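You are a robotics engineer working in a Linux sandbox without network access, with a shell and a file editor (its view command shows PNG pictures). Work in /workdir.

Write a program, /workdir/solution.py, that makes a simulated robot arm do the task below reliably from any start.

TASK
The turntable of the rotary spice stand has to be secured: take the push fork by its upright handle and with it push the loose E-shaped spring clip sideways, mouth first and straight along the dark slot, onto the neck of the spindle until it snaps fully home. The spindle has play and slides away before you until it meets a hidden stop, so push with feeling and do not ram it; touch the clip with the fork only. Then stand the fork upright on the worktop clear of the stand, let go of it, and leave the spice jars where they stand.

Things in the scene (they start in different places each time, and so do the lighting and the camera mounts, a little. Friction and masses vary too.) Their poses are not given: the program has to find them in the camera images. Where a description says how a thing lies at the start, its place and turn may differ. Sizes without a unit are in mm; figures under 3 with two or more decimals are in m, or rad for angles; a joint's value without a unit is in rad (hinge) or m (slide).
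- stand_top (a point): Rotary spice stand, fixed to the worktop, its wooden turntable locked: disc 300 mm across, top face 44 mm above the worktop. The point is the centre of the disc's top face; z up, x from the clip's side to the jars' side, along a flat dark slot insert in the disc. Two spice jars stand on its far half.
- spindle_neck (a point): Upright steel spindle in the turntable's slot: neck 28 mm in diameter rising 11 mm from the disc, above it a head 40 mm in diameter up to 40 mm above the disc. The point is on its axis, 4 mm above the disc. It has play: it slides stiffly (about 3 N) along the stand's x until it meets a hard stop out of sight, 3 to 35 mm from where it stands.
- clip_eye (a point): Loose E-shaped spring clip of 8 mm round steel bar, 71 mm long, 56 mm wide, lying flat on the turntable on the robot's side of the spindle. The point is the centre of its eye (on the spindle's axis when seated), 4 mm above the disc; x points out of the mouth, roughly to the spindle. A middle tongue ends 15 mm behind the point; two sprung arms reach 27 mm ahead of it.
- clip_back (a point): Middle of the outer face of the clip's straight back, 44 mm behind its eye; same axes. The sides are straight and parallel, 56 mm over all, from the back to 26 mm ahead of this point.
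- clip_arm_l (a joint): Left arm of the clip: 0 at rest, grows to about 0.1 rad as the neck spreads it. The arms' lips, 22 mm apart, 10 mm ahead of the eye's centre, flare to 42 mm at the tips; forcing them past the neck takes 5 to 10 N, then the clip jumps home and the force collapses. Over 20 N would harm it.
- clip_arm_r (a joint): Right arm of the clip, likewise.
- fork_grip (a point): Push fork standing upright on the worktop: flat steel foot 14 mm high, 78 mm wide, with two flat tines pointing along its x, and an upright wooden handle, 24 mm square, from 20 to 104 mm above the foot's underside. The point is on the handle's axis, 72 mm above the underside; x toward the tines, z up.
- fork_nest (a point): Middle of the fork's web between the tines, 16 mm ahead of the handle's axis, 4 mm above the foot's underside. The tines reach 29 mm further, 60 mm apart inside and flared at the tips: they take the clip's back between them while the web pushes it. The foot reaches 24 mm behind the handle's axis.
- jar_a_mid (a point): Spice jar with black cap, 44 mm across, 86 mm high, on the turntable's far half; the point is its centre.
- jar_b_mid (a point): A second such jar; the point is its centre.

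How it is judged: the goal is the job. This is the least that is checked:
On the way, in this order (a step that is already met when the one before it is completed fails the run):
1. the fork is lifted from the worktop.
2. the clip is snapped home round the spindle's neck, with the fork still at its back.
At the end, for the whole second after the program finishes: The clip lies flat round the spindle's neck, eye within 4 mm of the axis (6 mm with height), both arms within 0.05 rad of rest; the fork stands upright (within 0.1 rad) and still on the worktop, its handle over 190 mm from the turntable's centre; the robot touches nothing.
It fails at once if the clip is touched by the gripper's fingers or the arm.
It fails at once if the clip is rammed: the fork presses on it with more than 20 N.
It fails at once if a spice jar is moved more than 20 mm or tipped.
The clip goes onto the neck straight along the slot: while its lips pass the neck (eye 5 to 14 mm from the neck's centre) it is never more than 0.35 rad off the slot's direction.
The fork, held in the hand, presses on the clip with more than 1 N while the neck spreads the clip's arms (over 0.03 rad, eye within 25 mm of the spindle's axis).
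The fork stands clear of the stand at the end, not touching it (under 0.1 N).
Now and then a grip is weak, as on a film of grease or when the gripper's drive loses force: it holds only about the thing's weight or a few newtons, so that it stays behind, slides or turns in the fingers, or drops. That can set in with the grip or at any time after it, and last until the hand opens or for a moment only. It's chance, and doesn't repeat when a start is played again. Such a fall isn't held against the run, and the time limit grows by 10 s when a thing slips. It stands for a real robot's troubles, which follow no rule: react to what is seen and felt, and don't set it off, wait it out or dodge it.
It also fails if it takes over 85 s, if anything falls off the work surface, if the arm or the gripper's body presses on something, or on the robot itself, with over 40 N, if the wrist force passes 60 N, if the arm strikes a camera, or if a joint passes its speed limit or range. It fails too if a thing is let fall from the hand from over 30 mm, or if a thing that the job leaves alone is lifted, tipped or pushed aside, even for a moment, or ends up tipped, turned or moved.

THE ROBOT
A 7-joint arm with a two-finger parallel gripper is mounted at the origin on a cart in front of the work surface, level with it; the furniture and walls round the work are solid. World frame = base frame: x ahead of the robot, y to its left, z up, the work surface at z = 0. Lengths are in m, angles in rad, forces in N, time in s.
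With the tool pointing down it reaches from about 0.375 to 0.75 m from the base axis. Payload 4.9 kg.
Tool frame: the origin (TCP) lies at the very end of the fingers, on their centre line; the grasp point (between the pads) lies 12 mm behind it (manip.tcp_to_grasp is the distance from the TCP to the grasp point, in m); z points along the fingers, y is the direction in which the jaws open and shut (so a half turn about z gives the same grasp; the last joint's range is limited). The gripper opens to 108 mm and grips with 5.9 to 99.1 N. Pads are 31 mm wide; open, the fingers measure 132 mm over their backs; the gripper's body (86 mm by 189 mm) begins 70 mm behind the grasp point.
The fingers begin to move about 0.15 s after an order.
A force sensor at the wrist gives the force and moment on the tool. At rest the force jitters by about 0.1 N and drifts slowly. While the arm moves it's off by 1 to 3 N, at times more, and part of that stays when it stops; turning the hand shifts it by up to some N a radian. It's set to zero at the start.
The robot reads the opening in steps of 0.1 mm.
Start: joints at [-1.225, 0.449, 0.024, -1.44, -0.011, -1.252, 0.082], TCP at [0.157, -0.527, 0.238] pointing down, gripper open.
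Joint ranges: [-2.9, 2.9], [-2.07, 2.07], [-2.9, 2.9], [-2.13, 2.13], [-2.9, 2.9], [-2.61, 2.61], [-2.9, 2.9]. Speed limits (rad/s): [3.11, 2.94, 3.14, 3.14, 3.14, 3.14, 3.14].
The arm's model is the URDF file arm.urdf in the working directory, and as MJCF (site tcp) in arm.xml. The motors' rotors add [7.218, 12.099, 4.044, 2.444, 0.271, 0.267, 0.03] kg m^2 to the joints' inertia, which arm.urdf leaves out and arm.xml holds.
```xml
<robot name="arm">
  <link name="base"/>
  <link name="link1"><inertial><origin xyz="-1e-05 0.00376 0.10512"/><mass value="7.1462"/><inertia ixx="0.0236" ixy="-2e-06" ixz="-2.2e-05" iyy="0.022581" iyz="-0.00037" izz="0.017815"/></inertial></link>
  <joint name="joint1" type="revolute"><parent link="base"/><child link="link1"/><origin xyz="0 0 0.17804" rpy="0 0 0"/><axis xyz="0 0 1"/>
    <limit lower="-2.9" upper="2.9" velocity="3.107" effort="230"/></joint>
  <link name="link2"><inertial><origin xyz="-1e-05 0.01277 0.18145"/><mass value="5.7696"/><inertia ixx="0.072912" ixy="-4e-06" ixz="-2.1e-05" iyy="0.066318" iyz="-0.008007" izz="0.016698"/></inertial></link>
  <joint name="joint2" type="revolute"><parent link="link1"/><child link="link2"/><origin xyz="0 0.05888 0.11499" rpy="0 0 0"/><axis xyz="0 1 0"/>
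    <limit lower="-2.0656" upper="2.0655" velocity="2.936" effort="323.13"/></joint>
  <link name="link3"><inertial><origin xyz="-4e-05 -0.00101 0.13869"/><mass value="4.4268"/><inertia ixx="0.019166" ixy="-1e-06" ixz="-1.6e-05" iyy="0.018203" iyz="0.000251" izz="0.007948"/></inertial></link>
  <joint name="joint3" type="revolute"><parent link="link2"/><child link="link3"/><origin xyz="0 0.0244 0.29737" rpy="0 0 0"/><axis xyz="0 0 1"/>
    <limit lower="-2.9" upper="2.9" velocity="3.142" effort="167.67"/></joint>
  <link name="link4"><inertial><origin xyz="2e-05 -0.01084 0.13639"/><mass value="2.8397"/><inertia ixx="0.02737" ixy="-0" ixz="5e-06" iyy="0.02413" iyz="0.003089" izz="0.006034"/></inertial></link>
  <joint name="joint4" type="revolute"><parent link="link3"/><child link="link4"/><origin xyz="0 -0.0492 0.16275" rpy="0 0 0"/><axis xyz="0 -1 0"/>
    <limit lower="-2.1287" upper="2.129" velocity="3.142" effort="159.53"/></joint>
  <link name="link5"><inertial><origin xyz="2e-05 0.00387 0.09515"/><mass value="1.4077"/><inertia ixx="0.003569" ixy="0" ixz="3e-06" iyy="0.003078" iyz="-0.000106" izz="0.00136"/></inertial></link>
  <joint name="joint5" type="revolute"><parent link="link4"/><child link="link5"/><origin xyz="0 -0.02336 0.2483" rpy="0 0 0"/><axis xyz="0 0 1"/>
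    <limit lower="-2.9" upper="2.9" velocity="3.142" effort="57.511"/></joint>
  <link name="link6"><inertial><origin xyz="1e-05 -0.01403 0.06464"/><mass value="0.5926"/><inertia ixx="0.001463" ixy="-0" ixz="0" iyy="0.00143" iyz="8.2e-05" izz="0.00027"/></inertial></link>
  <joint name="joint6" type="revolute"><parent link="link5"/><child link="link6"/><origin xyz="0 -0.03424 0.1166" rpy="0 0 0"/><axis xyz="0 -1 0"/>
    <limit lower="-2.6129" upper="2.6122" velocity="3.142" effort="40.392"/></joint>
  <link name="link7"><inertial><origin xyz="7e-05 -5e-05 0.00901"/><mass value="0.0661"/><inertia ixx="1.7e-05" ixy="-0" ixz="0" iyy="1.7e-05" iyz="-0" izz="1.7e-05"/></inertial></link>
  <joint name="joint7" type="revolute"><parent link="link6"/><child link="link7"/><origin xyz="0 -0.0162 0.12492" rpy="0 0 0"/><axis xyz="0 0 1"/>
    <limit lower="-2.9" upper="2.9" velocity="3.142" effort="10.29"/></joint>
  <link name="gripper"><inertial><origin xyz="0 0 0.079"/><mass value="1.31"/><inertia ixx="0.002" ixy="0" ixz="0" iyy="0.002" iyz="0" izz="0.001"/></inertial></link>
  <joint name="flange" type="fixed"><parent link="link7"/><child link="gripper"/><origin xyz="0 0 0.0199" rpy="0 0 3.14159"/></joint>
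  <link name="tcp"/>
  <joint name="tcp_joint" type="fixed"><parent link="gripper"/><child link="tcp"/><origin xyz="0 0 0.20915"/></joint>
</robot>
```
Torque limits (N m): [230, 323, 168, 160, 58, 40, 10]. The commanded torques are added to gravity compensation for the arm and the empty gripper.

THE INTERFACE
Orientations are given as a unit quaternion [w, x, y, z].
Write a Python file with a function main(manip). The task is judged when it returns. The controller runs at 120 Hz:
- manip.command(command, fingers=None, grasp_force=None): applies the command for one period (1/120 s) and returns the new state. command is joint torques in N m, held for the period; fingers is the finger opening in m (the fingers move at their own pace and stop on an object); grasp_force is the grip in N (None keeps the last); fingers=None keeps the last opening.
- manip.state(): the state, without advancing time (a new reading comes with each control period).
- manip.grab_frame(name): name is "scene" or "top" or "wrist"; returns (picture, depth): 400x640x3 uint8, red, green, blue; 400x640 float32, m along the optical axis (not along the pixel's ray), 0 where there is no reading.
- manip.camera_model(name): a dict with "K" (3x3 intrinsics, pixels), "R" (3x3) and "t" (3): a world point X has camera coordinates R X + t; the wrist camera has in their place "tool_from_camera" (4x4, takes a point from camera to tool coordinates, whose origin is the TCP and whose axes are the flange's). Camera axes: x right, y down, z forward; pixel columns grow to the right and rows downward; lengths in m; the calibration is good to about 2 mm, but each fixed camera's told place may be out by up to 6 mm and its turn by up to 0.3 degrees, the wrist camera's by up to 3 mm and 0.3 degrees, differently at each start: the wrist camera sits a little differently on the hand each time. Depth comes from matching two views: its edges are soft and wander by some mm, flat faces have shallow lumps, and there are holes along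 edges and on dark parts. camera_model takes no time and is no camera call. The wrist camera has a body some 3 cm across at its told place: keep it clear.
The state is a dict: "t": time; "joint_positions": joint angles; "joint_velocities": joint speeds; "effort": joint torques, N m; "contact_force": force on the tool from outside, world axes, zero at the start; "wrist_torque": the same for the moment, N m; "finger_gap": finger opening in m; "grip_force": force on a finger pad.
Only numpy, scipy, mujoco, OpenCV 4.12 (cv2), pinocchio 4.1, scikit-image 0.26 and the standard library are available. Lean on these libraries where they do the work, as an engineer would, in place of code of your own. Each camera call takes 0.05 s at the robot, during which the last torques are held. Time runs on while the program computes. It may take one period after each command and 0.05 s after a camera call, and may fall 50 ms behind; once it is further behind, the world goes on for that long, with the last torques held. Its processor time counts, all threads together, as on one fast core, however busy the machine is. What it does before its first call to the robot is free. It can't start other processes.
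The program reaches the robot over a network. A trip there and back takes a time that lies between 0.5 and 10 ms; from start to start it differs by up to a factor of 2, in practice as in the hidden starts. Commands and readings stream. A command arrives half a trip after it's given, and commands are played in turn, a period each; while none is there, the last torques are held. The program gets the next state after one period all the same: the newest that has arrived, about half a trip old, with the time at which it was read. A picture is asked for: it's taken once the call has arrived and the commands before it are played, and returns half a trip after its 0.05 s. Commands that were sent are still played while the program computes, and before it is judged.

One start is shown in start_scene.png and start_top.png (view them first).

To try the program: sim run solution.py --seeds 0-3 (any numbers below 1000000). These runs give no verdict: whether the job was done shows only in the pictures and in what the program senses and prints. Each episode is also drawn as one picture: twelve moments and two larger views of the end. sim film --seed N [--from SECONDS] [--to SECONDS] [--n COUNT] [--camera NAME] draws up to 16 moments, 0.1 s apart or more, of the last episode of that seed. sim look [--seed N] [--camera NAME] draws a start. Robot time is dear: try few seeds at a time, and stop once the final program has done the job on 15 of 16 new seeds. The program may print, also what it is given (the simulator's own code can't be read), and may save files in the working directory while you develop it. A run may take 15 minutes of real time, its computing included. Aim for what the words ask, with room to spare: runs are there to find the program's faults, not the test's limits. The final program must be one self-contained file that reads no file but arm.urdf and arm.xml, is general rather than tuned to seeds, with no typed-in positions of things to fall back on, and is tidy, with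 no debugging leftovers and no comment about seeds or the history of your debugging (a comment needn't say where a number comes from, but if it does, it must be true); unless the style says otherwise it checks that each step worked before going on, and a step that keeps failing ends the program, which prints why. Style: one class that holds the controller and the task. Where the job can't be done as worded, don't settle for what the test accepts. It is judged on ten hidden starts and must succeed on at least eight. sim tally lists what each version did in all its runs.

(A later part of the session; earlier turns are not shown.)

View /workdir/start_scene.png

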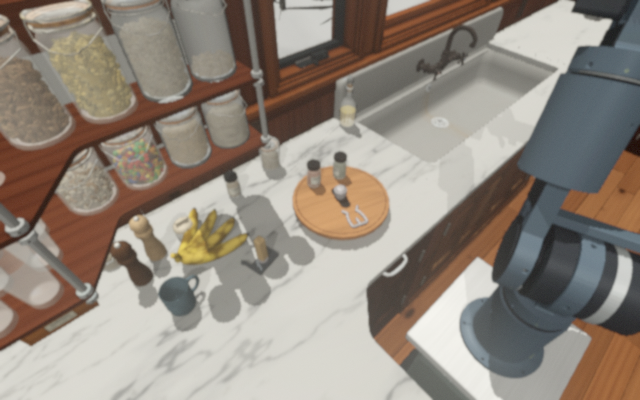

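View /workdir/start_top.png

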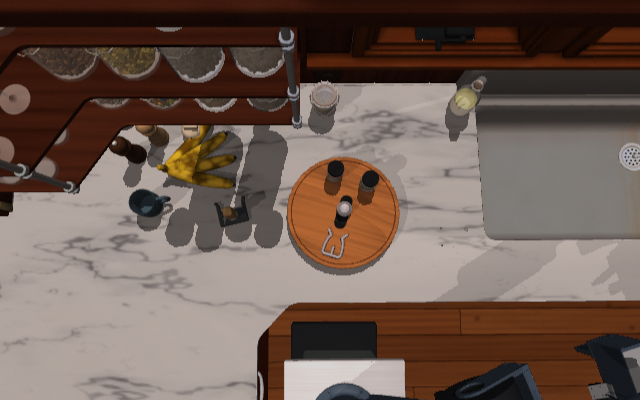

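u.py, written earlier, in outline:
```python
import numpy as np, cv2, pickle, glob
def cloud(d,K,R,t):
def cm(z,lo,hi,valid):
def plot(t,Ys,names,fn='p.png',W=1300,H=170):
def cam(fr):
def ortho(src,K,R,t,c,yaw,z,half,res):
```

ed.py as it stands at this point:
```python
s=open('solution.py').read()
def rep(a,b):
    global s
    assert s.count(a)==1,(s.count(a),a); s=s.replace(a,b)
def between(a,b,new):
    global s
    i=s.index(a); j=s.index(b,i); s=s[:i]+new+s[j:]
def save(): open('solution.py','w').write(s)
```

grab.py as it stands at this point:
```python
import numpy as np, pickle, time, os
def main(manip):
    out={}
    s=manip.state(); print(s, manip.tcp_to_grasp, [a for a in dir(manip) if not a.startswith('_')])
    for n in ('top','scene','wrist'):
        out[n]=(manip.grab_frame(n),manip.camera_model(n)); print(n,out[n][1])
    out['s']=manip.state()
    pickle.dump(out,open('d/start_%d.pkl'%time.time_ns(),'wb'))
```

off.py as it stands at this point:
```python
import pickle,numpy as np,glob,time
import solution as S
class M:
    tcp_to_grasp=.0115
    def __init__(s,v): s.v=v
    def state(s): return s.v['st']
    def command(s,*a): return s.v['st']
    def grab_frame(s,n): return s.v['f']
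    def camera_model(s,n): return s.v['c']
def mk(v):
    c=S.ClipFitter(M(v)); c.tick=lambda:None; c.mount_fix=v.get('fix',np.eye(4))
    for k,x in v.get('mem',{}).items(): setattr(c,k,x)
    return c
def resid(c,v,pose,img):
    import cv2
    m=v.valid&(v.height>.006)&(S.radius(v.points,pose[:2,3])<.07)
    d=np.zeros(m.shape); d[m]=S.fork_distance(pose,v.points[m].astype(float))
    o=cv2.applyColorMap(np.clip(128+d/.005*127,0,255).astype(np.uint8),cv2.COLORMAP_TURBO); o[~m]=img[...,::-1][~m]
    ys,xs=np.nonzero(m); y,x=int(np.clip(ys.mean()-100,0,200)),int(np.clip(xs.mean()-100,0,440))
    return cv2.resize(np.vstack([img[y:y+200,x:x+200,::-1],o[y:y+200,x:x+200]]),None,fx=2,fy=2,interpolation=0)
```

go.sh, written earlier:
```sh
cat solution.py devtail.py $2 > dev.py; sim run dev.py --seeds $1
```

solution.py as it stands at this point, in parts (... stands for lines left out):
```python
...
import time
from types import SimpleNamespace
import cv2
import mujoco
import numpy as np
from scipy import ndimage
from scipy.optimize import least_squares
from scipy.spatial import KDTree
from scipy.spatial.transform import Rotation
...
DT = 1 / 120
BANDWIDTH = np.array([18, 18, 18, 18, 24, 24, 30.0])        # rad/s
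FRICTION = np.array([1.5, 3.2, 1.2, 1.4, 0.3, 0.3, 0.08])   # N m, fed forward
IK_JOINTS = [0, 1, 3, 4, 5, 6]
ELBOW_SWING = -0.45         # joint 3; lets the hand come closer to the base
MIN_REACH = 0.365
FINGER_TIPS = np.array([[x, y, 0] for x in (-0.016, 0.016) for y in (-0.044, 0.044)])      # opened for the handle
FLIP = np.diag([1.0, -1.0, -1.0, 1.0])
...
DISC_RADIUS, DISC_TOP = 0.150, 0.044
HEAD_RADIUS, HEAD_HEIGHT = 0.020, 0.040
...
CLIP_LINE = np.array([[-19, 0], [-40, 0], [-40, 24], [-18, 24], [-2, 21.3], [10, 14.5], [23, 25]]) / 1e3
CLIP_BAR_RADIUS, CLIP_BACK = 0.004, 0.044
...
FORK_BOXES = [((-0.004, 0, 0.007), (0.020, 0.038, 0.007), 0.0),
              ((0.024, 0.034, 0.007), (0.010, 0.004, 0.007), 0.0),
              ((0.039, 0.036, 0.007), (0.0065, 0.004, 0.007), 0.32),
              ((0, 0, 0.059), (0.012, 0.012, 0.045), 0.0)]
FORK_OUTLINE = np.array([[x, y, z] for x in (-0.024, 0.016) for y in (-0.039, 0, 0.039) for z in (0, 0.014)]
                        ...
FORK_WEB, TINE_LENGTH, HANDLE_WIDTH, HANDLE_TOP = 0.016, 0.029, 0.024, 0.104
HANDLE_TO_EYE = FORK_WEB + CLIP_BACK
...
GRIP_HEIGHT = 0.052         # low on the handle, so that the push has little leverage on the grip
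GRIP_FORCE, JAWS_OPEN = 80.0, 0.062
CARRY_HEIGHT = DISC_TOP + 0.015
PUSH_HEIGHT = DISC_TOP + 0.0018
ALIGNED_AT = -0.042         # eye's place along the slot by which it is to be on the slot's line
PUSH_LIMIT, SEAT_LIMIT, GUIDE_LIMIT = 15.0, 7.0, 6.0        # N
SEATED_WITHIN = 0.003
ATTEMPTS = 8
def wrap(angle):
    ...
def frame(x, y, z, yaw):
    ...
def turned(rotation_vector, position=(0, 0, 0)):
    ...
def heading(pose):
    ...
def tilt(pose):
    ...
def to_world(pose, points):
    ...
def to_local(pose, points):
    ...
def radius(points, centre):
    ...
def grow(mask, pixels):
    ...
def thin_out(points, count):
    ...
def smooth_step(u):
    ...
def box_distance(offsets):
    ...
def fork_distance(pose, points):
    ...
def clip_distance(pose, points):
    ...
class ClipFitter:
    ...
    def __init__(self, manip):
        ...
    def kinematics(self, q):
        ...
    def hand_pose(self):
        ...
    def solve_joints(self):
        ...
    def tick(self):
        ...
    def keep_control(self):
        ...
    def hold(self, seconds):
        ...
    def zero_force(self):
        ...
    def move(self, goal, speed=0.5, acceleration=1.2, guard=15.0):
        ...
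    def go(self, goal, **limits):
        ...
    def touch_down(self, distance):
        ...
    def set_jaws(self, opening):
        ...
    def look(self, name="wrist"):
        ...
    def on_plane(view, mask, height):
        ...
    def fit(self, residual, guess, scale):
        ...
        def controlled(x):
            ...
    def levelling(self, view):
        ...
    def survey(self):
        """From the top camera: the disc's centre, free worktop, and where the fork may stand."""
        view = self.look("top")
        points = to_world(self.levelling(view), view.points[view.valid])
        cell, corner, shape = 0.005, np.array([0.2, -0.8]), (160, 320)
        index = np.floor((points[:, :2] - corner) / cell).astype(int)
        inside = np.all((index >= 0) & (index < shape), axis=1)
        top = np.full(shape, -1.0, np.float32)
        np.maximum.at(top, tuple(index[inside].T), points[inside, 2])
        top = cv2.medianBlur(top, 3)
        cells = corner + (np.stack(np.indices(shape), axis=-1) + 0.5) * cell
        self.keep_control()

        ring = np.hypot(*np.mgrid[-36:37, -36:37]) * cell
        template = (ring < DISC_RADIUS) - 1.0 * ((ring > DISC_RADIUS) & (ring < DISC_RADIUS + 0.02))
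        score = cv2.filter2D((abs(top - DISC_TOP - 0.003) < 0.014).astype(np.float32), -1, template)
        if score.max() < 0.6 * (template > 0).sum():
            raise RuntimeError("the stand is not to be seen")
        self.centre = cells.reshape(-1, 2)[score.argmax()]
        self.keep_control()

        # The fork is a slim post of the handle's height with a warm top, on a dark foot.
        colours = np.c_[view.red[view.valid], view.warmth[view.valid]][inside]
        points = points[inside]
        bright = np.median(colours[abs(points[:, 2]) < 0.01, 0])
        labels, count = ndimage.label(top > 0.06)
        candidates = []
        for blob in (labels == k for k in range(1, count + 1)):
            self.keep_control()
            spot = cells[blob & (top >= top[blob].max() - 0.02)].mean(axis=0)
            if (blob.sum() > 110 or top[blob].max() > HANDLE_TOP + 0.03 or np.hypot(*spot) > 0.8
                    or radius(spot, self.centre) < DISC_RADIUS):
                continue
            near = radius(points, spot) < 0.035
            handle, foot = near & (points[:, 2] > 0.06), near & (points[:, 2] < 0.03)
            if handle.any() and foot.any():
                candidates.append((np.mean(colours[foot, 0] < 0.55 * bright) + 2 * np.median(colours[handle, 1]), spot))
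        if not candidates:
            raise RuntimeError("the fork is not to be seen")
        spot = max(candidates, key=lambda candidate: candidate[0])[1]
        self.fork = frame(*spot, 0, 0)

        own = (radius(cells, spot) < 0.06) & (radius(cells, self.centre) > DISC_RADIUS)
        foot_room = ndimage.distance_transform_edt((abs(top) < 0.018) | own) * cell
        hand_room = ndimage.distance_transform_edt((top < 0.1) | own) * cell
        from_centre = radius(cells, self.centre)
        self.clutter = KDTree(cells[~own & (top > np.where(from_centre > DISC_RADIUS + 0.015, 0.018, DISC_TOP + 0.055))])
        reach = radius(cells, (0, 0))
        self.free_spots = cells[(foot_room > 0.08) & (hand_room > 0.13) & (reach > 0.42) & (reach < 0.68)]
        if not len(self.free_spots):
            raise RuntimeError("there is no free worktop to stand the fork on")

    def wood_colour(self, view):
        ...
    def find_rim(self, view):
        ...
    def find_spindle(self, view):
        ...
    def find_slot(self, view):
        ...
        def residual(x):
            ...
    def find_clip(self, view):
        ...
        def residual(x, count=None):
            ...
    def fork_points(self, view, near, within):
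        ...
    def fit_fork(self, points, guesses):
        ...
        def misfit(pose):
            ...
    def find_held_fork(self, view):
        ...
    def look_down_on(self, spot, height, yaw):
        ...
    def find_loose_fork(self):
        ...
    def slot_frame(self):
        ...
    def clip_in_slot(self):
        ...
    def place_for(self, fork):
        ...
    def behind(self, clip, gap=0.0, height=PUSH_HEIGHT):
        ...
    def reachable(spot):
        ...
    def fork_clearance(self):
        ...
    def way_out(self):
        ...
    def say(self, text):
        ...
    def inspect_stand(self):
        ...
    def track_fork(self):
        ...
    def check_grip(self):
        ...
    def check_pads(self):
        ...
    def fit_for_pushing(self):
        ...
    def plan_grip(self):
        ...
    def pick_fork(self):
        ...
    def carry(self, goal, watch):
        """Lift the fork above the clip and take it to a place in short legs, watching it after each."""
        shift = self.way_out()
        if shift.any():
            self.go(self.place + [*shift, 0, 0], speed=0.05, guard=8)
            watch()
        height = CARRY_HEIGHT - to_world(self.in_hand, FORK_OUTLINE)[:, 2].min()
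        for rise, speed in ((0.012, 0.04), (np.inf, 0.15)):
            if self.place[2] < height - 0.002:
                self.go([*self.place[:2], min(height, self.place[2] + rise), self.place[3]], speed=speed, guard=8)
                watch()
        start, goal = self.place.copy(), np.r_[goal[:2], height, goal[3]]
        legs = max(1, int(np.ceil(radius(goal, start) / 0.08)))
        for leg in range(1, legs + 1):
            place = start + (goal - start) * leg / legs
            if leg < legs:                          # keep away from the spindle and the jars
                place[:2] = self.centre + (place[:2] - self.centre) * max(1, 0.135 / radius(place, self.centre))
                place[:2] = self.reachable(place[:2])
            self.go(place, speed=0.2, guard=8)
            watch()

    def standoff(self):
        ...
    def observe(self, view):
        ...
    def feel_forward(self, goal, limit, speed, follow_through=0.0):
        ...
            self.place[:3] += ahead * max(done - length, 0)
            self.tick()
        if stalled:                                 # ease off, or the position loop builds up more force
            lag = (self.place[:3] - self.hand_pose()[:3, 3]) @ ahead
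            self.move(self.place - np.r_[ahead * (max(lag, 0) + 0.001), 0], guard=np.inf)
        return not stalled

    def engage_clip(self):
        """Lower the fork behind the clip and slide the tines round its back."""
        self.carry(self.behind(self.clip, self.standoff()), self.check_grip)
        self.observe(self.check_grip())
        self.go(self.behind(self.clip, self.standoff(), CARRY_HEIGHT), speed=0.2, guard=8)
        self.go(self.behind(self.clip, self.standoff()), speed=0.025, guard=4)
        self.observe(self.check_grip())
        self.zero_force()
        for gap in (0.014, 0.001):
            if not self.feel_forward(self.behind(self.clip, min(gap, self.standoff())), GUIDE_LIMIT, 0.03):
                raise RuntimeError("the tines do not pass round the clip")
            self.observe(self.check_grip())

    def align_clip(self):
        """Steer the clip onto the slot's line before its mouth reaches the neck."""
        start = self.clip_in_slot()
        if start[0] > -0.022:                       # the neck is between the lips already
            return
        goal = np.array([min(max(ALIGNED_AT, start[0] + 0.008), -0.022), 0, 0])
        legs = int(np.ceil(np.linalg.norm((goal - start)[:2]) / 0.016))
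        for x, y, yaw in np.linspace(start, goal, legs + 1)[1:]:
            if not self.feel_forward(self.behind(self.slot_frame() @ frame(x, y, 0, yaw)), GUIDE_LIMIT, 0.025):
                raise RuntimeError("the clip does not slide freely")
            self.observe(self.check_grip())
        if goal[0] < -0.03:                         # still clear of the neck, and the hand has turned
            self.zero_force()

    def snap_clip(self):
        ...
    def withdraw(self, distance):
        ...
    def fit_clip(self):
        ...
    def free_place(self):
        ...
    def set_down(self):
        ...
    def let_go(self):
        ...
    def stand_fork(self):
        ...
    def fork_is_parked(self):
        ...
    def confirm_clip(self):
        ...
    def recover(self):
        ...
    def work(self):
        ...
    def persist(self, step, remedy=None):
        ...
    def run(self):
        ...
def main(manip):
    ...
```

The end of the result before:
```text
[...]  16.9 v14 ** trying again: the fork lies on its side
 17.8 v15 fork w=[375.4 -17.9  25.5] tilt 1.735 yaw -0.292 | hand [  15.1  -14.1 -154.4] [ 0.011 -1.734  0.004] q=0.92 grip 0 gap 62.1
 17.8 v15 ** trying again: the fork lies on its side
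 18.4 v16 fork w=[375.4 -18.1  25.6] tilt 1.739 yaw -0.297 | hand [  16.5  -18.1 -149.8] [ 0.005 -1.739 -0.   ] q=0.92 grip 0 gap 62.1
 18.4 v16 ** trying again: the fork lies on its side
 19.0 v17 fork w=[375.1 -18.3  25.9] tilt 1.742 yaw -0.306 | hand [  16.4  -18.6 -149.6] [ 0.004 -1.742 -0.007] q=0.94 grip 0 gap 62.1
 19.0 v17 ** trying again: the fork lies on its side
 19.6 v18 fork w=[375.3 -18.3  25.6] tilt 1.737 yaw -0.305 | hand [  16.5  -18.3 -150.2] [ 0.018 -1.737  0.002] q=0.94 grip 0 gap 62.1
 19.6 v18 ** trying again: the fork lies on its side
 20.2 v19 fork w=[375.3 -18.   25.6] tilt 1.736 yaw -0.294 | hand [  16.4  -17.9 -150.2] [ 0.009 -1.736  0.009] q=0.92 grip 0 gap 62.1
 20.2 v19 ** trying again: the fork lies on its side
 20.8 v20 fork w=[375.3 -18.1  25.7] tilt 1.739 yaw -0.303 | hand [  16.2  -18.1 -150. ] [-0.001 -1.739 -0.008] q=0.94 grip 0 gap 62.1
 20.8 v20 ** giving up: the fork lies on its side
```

```bash
cd /workdir; sim film --seed 3 --from 14.9 --to 16.4 --n 12 --camera wrist; python -c "
from u import *
I=[pickle.load(open(f'd/{t}/{i}.pkl','rb'))['f'][0][...,::-1] for t,i in [('576_-112_58609',15),('576_-112_58609',17),('576_-112_58609',21),('576_-112_58609',24),('592_-49_7994',13),('592_-49_7994',20)]]
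cv2.imwrite('m.png',np.vstack([np.hstack(I[i:i+2]) for i in (0,2,4)]))"
```

View /workdir/m.png

View /workdir/pics/part_2_3.png

```text
picture: /workdir/pics/part_2_3.png
```

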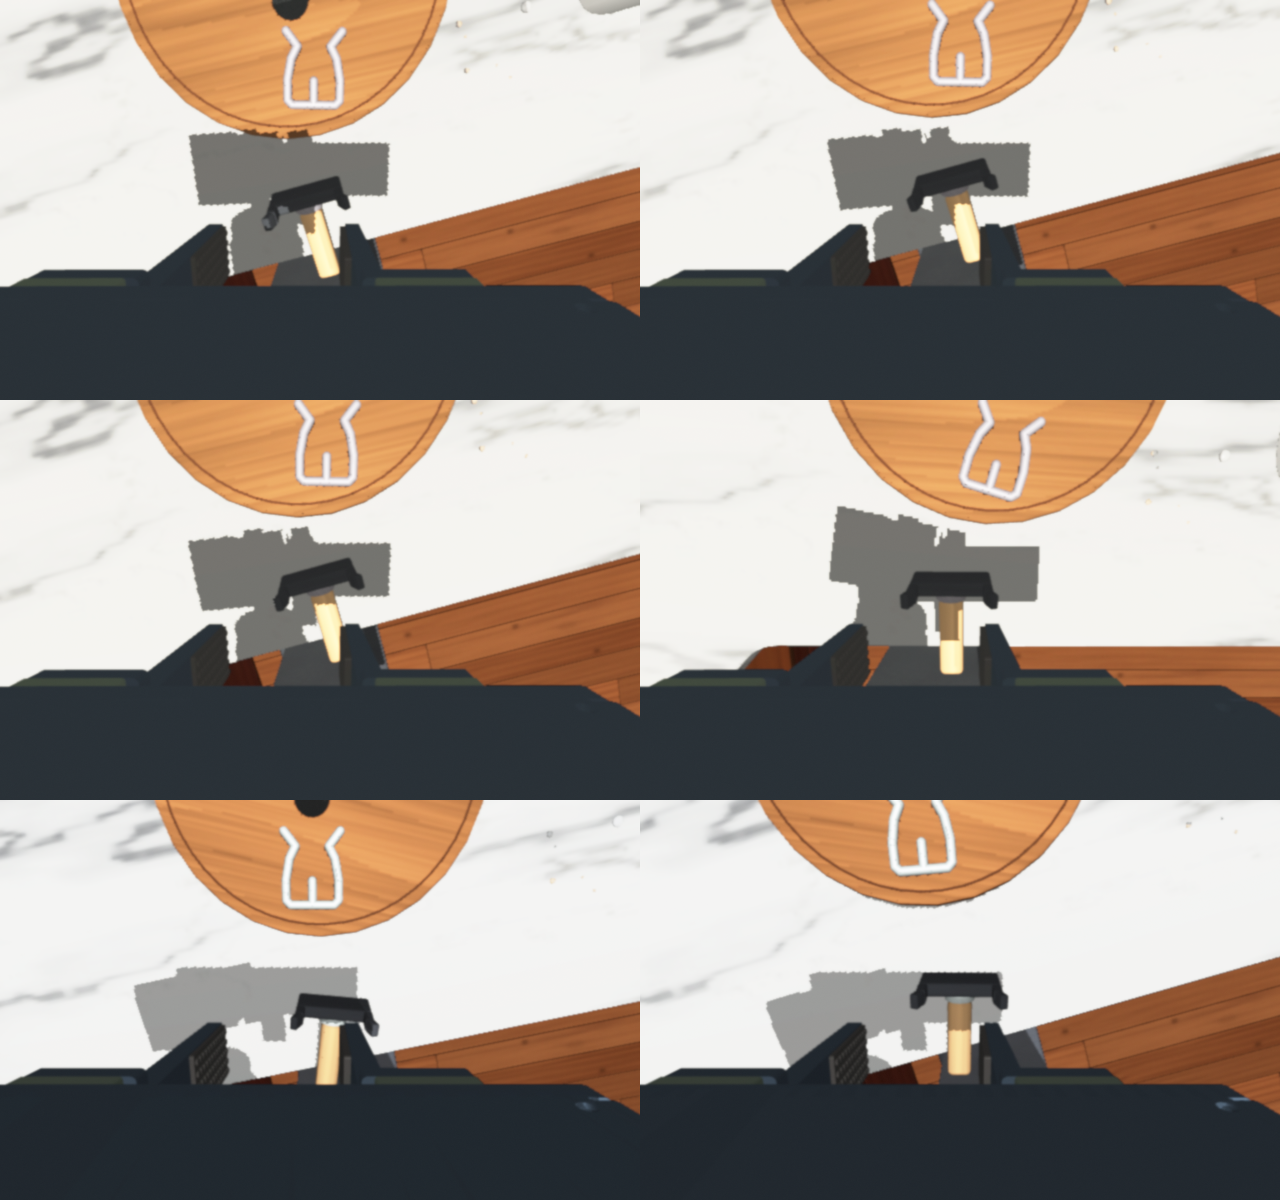

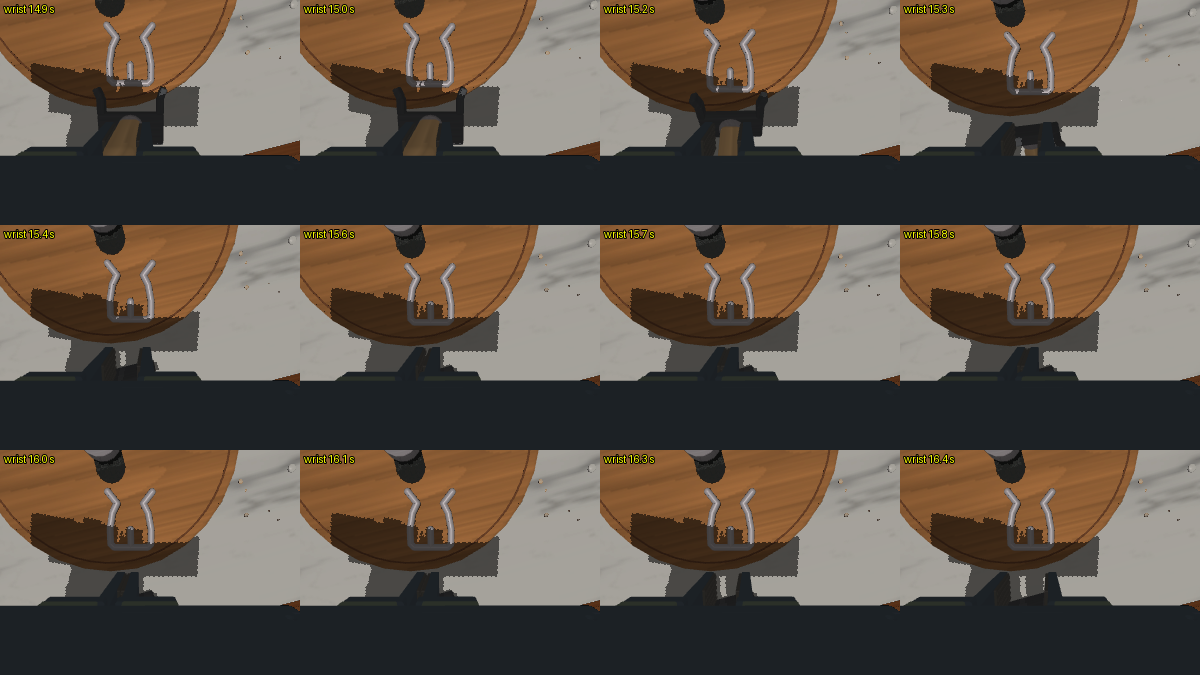

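```bash
cd /workdir; python - <<'E'
from ed import *
between('    def engage_clip','    def align_clip','''    def engage_clip(self):
        """Lower the fork behind the clip and slide the tines round its back."""
        self.observe(self.carry(self.behind(self.clip, self.standoff()), self.check_grip))
        gap = self.standoff()
        if radius(self.behind(self.clip, gap), self.place) > 0.003:
            self.go(self.behind(self.clip, gap, CARRY_HEIGHT), speed=0.2, guard=8)
        self.go(self.behind(self.clip, gap), speed=0.045 if gap > TINE_LENGTH else 0.015, guard=4)
        self.observe(self.check_grip())
        self.zero_force()
        if not self.feel_forward(self.behind(self.clip, 0.002), GUIDE_LIMIT, 0.035):
            raise RuntimeError("the tines do not pass round the clip")
        self.observe(self.check_grip())

''')
rep('''            self.go(place, speed=0.2, guard=8)
            watch()
''','''            self.go(place, speed=0.2, guard=8)
            view = watch()
        return view
''')
rep('''in short legs, watching it after each."""''','''in short legs; returns the last picture of it."""''')
save()
E
sed '/def trigger/,$d' inj1.py > inj2.py; cp inj2.py inj3.py; cp inj2.py inj4.py
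cat >> inj2.py <<'E'
    def trigger(s): return s.place[2]+s.in_hand[2,3]>.0585 and abs(s.v_ref[0])>.05
E
cat >> inj3.py <<'E'
    def trigger(s): return s.clip_in_slot()[0]>-.035 and s.force[0]<-2
E
cat >> inj4.py <<'E'
    def trigger(s): return s.clip_home and radius(s.place,s.centre)>.205
E
sh go.sh 4 inj2.py; sh go.sh 5 inj3.py; sh go.sh 6 inj4.py;  for f in $(ls -t d/*.txt | head -3); do echo $f; grep -B2 -A16 INJECT $f; done
```

```text
seed 4: ran (38.52 s)
  peaks (forces smoothed over 0.04 s; joint_speed as a share of its limit): {'wrist_N': 9.15, 'joint_speed': 0.55}
  printed:
    [ 10.0 s] trying again: the fork has slipped by 60 mm and 0.01 rad
    [ 14.7 s] trying again: the grip is weak: 46 N on the pads
    [ 35.1 s] trying again: the fork is not to be seen
    [ 35.5 s] trying again: the fork is not to be seen
    [ 35.8 s] trying again: the fork is not to be seen
    [ 36.2 s] trying again: the fork is not to be seen
    [ 36.6 s] trying again: the fork is not to be seen
    [ 36.9 s] giving up: the fork is not to be seen
    tag 609_-135_11074
seed 4 drawn, picture: /workdir/pics/film_13_4.png
1 run
seed 5: ran (11.42 s)
  peaks (forces smoothed over 0.04 s; joint_speed as a share of its limit): {'wrist_N': 1.48, 'joint_speed': 0.49}
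  printed:
    [  5.5 s] trying again: the fork's outline is unclear
    [  6.4 s] trying again: the fork is not to be seen
    [  6.9 s] trying again: the fork is not to be seen
    [  7.5 s] trying again: the fork is not to be seen
    [  8.1 s] trying again: the fork is not to be seen
    [  8.7 s] trying again: the fork is not to be seen
    [  9.2 s] trying again: the fork is not to be seen
    [  9.8 s] giving up: the fork is not where it was last seen
    tag 569_-71_16412
seed 5 drawn, picture: /workdir/pics/film_14_5.png
1 run
seed 6: ran (32.13 s, 0.05 s of it while the program computed)
  peaks (forces smoothed over 0.04 s; joint_speed as a share of its limit): {'wrist_N': 8.68, 'joint_speed': 0.5}
  printed:
    [ 22.4 s] the clip has snapped home
    [ 26.4 s] trying again: the fork has slipped by 60 mm and 0.01 rad
    [ 30.5 s] done: the clip's eye is 1.0 mm from the spindle's axis, the fork stands 229 mm from the stand's centre
    tag 537_-107_15251
seed 6 drawn, picture: /workdir/pics/film_15_6.png
1 run
d/537_-107_15251.txt
 24.9 v23 fork w=[432.2 -21.4  58.1] tilt 0.008 yaw -0.128 | hand [ -0.6  -0.7 -40.8] [-0.008 -0.002 -0.002] q=0.95 grip 80 gap 23.6
 25.6 v24 fork w=[432.1  21.6  58.9] tilt 0.008 yaw -0.108 | hand [ -0.8  -1.2 -40.6] [-0.008  0.001  0.017] q=0.94 grip 80 gap 23.6
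 25.9 v24 INJECT
 26.4 v25 fork w=[408.8  82.2  -0. ] tilt 0.002 yaw -0.129 | hand [  -4.2   -1.7 -100.1] [-0.001 -0.003 -0.004] q=0.89 grip 0 gap 25.8
 26.4 v25 ** trying again: the fork has slipped by 60 mm and 0.01 rad
 26.9 v26 fork w=[408.5  82.8  -0. ] tilt 0.002 yaw -0.113 | hand [  -4.6   -1.1 -100.1] [ 0.001 -0.002  0.013] q=0.82 grip 80 gap 22.6
 27.3 v27 fork w=[408.4  82.9   0.1] tilt 0.003 yaw -0.116 | hand [  -4.8   -1.  -100. ] [0.002 0.003 0.01 ] q=0.83 grip 80 gap 22.6
 29.0 v28 fork w=[408.7  83.   -0.1] tilt 0.007 yaw -0.112 | hand [  35.2  -11.9 -150.3] [-0.007 -0.002  0.004] q=0.95 grip 0 gap 62.1
 30.5 v29    clip [ 0.99  0.03 -0.  ] spindle [ 562.6 -110.4] slot -0.128 F [0.1 0.1 1.4]
 30.5 v29 ** done: the clip's eye is 1.0 mm from the spindle's axis, the fork stands 229 mm from the stand's centre
d/569_-71_16412.txt
d/609_-135_11074.txt
  8.1 v5 fork w=[430.2 315.7  13.2] tilt 0.000 yaw 0.813 | hand [  0.1  -0.6 -40.7] [-0.    -0.     0.009] q=0.95 grip 80 gap 23.6
  8.9 v6 fork w=[430.  315.9  59. ] tilt 0.003 yaw 0.807 | hand [ -0.1  -0.1 -40.7] [0.003 0.001 0.003] q=0.91 grip 80 gap 23.6
  9.0 v6 INJECT
 10.0 v7 fork w=[441.1 243.1  -0.4] tilt 0.008 yaw 0.598 | hand [   8.     0.5 -100.3] [ 0.001 -0.008  0.038] q=0.86 grip 79 gap 22.5
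 10.0 v7 ** trying again: the fork has slipped by 60 mm and 0.01 rad
 10.5 v8 fork w=[441.  242.9  -0.5] tilt 0.006 yaw 0.620 | hand [   7.8    0.3 -100.3] [-0.002 -0.005  0.059] q=0.88 grip 79 gap 22.5
 10.9 v9 fork w=[441.3 242.5  -0.5] tilt 0.006 yaw 0.627 | hand [   7.8   -0.2 -100.3] [-0.006 -0.003  0.067] q=0.86 grip 79 gap 22.5
 12.6 v10 fork w=[441.1 242.5  -0.5] tilt 0.003 yaw 0.607 | hand [  34.7  -11.8 -150.5] [-0.003 -0.    -0.02 ] q=0.98 grip 0 gap 62.1
 14.7 v11 fork w=[441.  242.3  -0.6] tilt 0.001 yaw 0.625 | hand [ -0.3  -0.4 -40.7] [-0.    -0.001  0.017] q=0.99 grip 46 gap 23.8
 14.7 v11 ** trying again: the grip is weak: 46 N on the pads
 15.1 v12 fork w=[441.  242.1  -0.4] tilt 0.001 yaw 0.613 | hand [ -0.4  -0.5 -40.5] [0.001 0.001 0.005] q=0.99 grip 44 gap 23.8
 15.4 v13 fork w=[441.2 242.3  -0.6] tilt 0.002 yaw 0.615 | hand [ -0.1  -0.5 -40.6] [-0.001 -0.001  0.008] q=0.99 grip 44 gap 23.8
 17.4 v14 fork w=[440.9 242.8  -0.4] tilt 0.005 yaw 0.599 | hand [  34.6  -11.3 -150.4] [-0.003 -0.004 -0.017] q=0.96 grip 0 gap 62.1
 19.6 v15 fork w=[441.2 242.6  -0.6] tilt 0.005 yaw 0.606 | hand [  0.3  -0.5 -40.8] [-0.001 -0.005  0.007] q=1.00 grip 80 gap 23.6
 20.6 v16 fork w=[440.8 242.2  13.1] tilt 0.005 yaw 0.615 | hand [  0.1  -0.7 -40.9] [-0.006 -0.001  0.017] q=0.97 grip 80 gap 23.6
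 21.3 v17 fork w=[440.8 242.5  59.1] tilt 0.003 yaw 0.594 | hand [  0.1  -0.3 -40.9] [-0.002 -0.002 -0.005] q=0.91 grip 80 gap 23.6
 22.2 v18 fork w=[443.6 163.7  59.1] tilt 0.004 yaw 0.359 | hand [  0.2  -0.2 -40.9] [-0.002 -0.004  0.015] q=0.91 grip 80 gap 23.6
 23.2 v19 fork w=[446.4  85.1  59.1] tilt 0.007 yaw 0.102 | hand [  0.3   0.2 -40.9] [-0.006 -0.004  0.012] q=0.91 grip 80 gap 23.6
 24.1 v20 fork w=[449.    5.7  59.2] tilt 0.005 yaw -0.151 | hand [  0.2  -0.3 -40.8] [-0.005 -0.003  0.013] q=0.90 grip 80 gap 23.6
```

```bash
cd /workdir; tail -14 d/609_-135_11074.txt; ls d/609_-135_11074 | wc -l; python -c "
from u import *
V=[pickle.load(open(f'd/{t}/{i}.pkl','rb')) for t,i in [('569_-71_16412',0),('569_-71_16412',3),('569_-71_16412',4),('569_-71_16412',5),('609_-135_11074',31),('609_-135_11074',32)]]
for v in V: print(v['mem']['fork'] is not None and v['mem']['fork'][:3,3])
I=[v['f'][0][...,::-1] for v in V]
cv2.imwrite('m.png',np.vstack([np.hstack(I[i:i+2]) for i in (0,2,4)]))"
```

View /workdir/m.png

```text
 29.5 v26 fork w=[515.  -90.3  46. ] tilt 0.002 yaw -0.437 | hand [ -0.   -0.4 -40.7] [ 0.002 -0.001  0.009] q=1.00 grip 80 gap 23.6
 29.5 v26    clip [-40.71  -1.84  -0.01] spindle [ 606.9 -133.5] slot -0.440 F [-0.2 -0.2 -0.3]
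 30.5 v27 fork w=[526.2 -95.3  45.8] tilt 0.005 yaw -0.455 | hand [  0.3  -0.3 -40.8] [ 0.    -0.004 -0.008] q=1.00 grip 80 gap 23.6
 30.5 v27    clip [-29.01  -2.22  -0.01] spindle [ 607.  -133.2] slot -0.440 F [ 0.2  0.5 -0.2]
 31.4 v28 fork w=[535.3 -99.5  45.6] tilt 0.003 yaw -0.439 | hand [  0.   -0.6 -40.8] [-0.002 -0.001  0.007] q=1.00 grip 80 gap 23.6
 31.5 v28    clip [-18.97   0.21  -0.01] spindle [ 607.2 -133.4] slot -0.440 F [-2.1  1.4  0.3]
 32.4 v29 fork w=[ 548.1 -105.2   46. ] tilt 0.006 yaw -0.449 | hand [  0.2  -0.1 -40.7] [ 0.004 -0.004 -0.002] q=1.00 grip 80 gap 23.6
 32.4 v29    clip [-18.96   0.09  -0.02] spindle [ 619.5 -139.4] slot -0.440 F [-2.6  1.5 -0.1]
 35.1 v30 ** trying again: the fork is not to be seen
 35.5 v31 ** trying again: the fork is not to be seen
 35.8 v32 ** trying again: the fork is not to be seen
 36.2 v33 ** trying again: the fork is not to be seen
 36.6 v34 ** trying again: the fork is not to be seen
 36.9 v35 ** giving up: the fork is not to be seen
36
False
[0.57490741 0.54935185 0.        ]
[0.57490741 0.54935185 0.        ]
[0.57490741 0.54935185 0.        ]
[ 0.54811095 -0.10515838  0.0459522 ]
[ 0.54811095 -0.10515838  0.0459522 ]
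```

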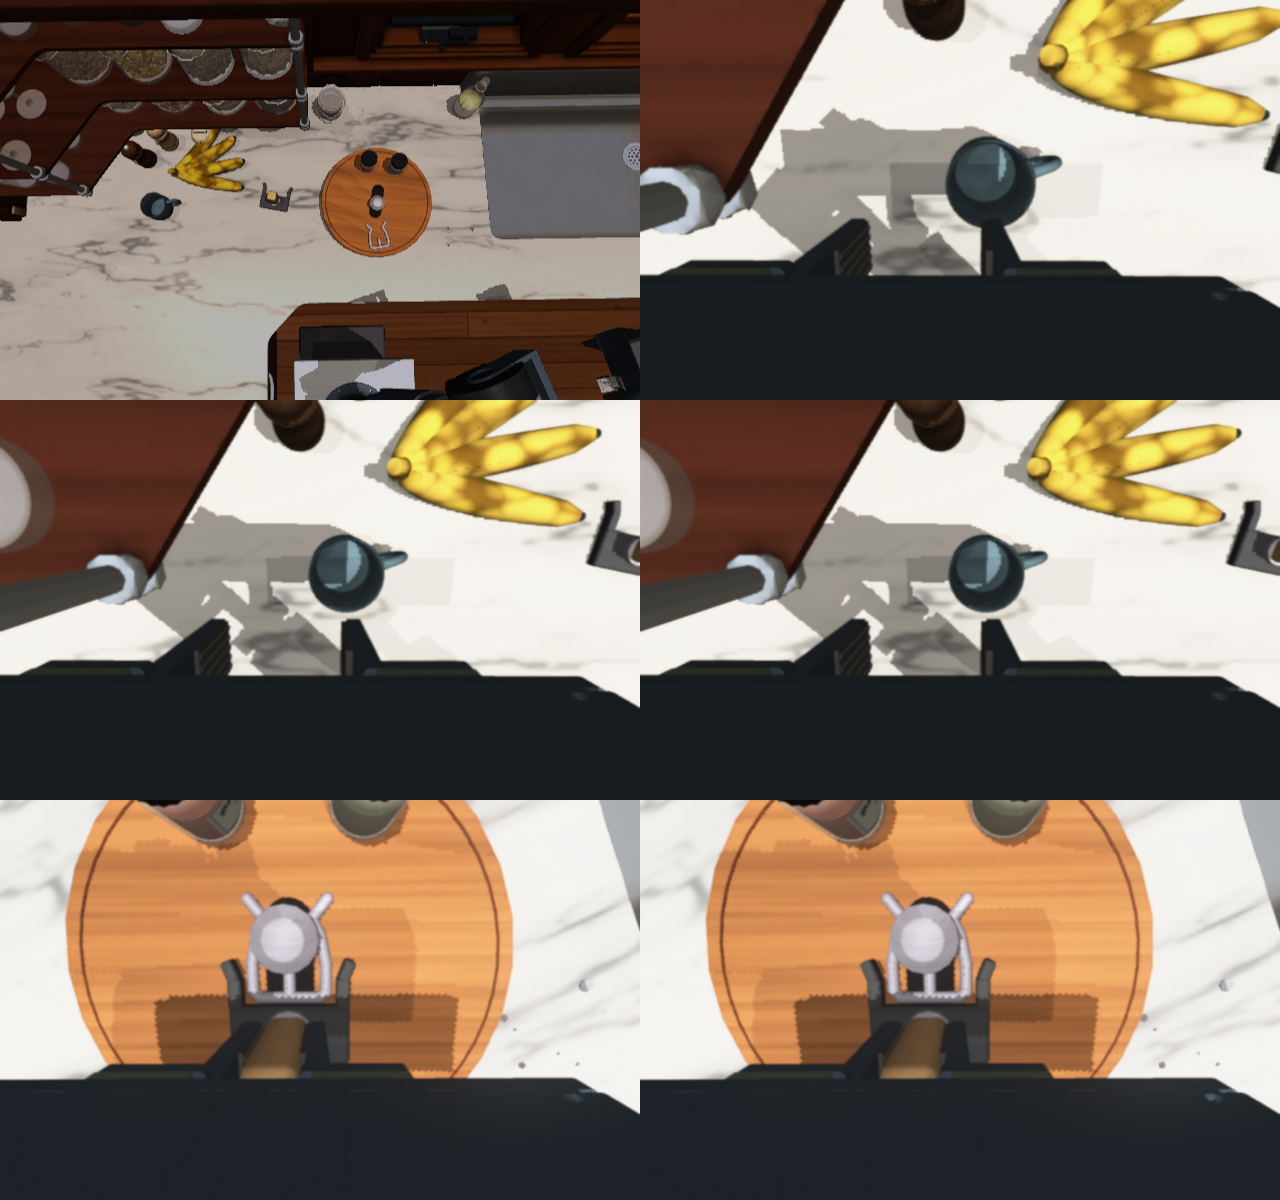

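```bash
cd /workdir; cat > grab.py <<'E'
import pickle, time
def main(manip):
    pickle.dump(dict(f=manip.grab_frame('top'),c=manip.camera_model('top'),st=manip.state()),open('d/top_%d.pkl'%time.time_ns(),'wb'))
E
sim run grab.py --seeds 13-33 | tail -1; cat > t3.py <<'E'
from off import *
import re,cv2
src=open('solution.py').read().replace("        if not candidates:","        self.cands=candidates; self.top=top\n        if not candidates:"); exec(src,S.__dict__)
T=[]
for f in sorted(glob.glob('d/*/0.pkl'))+sorted(glob.glob('d/top_*')):
    v=pickle.load(open(f,'rb')); v.pop('mem',0); c=mk(v)
    try: c.survey()
    except RuntimeError as e: print(e)
    i=((c.fork[:2,3]-[.2,-.8])/.005).astype(int)
    print(f[-16:],c.centre.round(3),[(round(float(a),2),b.round(3).tolist()) for a,b in sorted(c.cands,key=lambda x:-x[0])],c.top[i[0]-2:i[0]+3,i[1]-2:i[1]+3].max().round(3),len(c.free_spots))
    if '569' in f[:6]: print((c.top[68:84,192:208]*1e3).astype(int))
    k=v['c']; u=k['K']@(k['R']@np.r_[c.fork[:2,3],.1]+k['t']); u=(u[:2]/u[2]).astype(int); T.append(cv2.resize(v['f'][0][u[1]-30:u[1]+30,u[0]-30:u[0]+30,::-1],(150,150)))
T+=[T[0]*0]*(-len(T)%8); cv2.imwrite('m.png',np.vstack([np.hstack(T[i:i+8]) for i in range(0,len(T),8)]))
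E
python t3.py
```

```text
21 run
-107_15251/0.pkl [ 0.542 -0.108] [(1.19, [0.522, 0.207]), (0.71, [0.58, 0.542]), (0.18, [0.559, 0.487])] 0.102 3699
_-71_16412/0.pkl [ 0.568 -0.068] [(0.63, [0.575, 0.549]), (-0.08, [0.572, 0.49]), (-0.09, [0.545, 0.5])] 0.071 3840
[[   0    0    2    1    2    1    3    3    3    4    5    5    4    3
     2    2]
 [   0    0    2    2    2    2    3    3    3    4    5    5    4    2
     2    2]
 [   0    1    3    6   11   11    6    6    4    6    6    6    5    3
     2    2]
 [   0    2    6   12   12   12   13   13   13    8   10   10   10    5
     5    4]
 [   0    3   11   13   16   17   16   16   16   17   17   18   15   15
     8    8]
 [   0    5   11   16   18   20   18   20   19   21   21   21   19   19
    16   11]
 [   2    7   12   16   18   20   20   26   52   52   29   21   20   19
    19   16]
 [   7   11   14   20   20   20   33   97  105  105   90   59   23   21
    21   19]
 [1016 1015 1015 1016 1017 1016 1016 1016 1016 1016 1017 1017 1014 1014
  1015 1016]
 [1016 1015 1015 1016 1017 1016 1016 1016 1016 1016 1017 1017 1014 1014
  1015 1016]
 [ 978  982  978  971   13  980  985  985  983  983  984  989  991  991
   985  978]
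 [ 968  971  966   13   10   11   37   42   82  967  973  973  973  975
   973  967]
 [ 950  964  950   10    4    4    6   24   42  954  958  957  950   42
   953  959]
 [   4   11   11    5    2    2    2   11   28   47   47   47   28   23
    18   18]
 [   5   10   10    5    2    2    2    4    7   16   17   17   17   13
    13    8]
 [   5    7    7    5    3    3    2    4    4    4    4    4   12   11
     7    6]]
-112_58609/0.pkl [ 0.578 -0.118] [(1.4, [0.515, 0.282]), (0.61, [0.571, 0.542]), (-0.09, [0.572, 0.482]), (-0.12, [0.544, 0.492])] 0.1 3793
2_-49_7994/0.pkl [ 0.598 -0.047] [(1.37, [0.42, 0.223]), (0.3, [0.56, 0.555]), (0.0, [0.561, 0.496])] 0.103 4033
-135_11074/0.pkl [ 0.608 -0.133] [(1.3, [0.43, 0.32]), (0.6, [0.572, 0.551]), (-0.05, [0.534, 0.506]), (-0.07, [0.569, 0.491])] 0.104 3846
596828480134.pkl [ 0.663 -0.128] [(1.45, [0.629, 0.204]), (0.79, [0.58, 0.548]), (0.18, [0.565, 0.494])] 0.106 4526
596976048514.pkl [ 0.558 -0.198] [(1.51, [0.414, 0.212]), (0.59, [0.57, 0.556]), (-0.06, [0.552, 0.501])] 0.103 3736
597408189488.pkl [ 0.602 -0.103] [(1.22, [0.415, 0.419]), (0.86, [0.578, 0.551]), (0.26, [0.557, 0.496])] 0.107 5236
597487861226.pkl [0.542 0.027] [(1.38, [0.428, 0.348]), (0.62, [0.574, 0.541]), (0.11, [0.555, 0.487])] 0.1 3809
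601039886899.pkl [ 0.582 -0.083] [(1.42, [0.481, 0.267]), (0.89, [0.568, 0.552]), (0.68, [0.556, 0.495])] 0.104 3894
601060774760.pkl [ 0.532 -0.113] [(1.41, [0.4, 0.3]), (0.09, [0.559, 0.498])] 0.105 3696
601611990162.pkl [ 0.582 -0.138] [(1.47, [0.475, 0.263]), (0.7, [0.571, 0.541]), (0.23, [0.553, 0.489])] 0.103 3726
601770056117.pkl [ 0.628 -0.098] [(1.26, [0.502, 0.334]), (0.84, [0.576, 0.554]), (0.2, [0.555, 0.502])] 0.101 4157
605052442618.pkl [ 0.628 -0.123] [(1.29, [0.522, 0.364]), (0.21, [0.564, 0.498])] 0.106 4077
605524120881.pkl [ 0.598 -0.208] [(1.32, [0.434, 0.426]), (0.6, [0.576, 0.546]), (0.19, [0.557, 0.492])] 0.104 3781
606793217622.pkl [ 0.638 -0.118] [(1.48, [0.37, 0.41]), (0.65, [0.581, 0.544]), (0.08, [0.544, 0.501]), (-0.08, [0.578, 0.485])] 0.101 4242
606918781440.pkl [ 0.608 -0.088] [(1.32, [0.507, 0.348]), (0.57, [0.572, 0.552]), (0.18, [0.552, 0.501])] 0.104 3875
609866569382.pkl [ 0.643 -0.162] [(1.37, [0.363, 0.396]), (0.57, [0.573, 0.55]), (0.18, [0.556, 0.494])] 0.101 4141
609968605624.pkl [ 0.558 -0.162] [(1.5, [0.472, 0.332]), (0.83, [0.572, 0.546]), (0.41, [0.549, 0.491])] 0.104 3628
611486628196.pkl [ 0.633 -0.148] [(1.48, [0.533, 0.211]), (0.61, [0.578, 0.547]), (-0.0, [0.564, 0.492])] 0.102 4129
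611644258871.pkl [ 0.558 -0.018] [(1.35, [0.54, 0.276]), (0.48, [0.565, 0.557]), (0.08, [0.552, 0.505])] 0.109 4279
614164510176.pkl [ 0.548 -0.128] [(1.36, [0.38, 0.43]), (0.7, [0.571, 0.543]), (0.09, [0.55, 0.494])] 0.105 4138
614245022536.pkl [ 0.538 -0.123] [(1.38, [0.52, 0.368]), (0.55, [0.577, 0.548]), (0.05, [0.552, 0.494])] 0.102 3602
615853609553.pkl [ 0.633 -0.158] [(1.36, [0.523, 0.222]), (-0.09, [0.555, 0.505])] 0.103 4008
615864449740.pkl [ 0.692 -0.167] [(1.46, [0.538, 0.36]), (0.51, [0.575, 0.555]), (0.23, [0.548, 0.508]), (0.17, [0.569, 0.493])] 0.103 4915
618136627465.pkl [0.562 0.012] [(1.34, [0.449, 0.234]), (0.52, [0.58, 0.545]), (-0.18, [0.557, 0.492])] 0.103 3911
```

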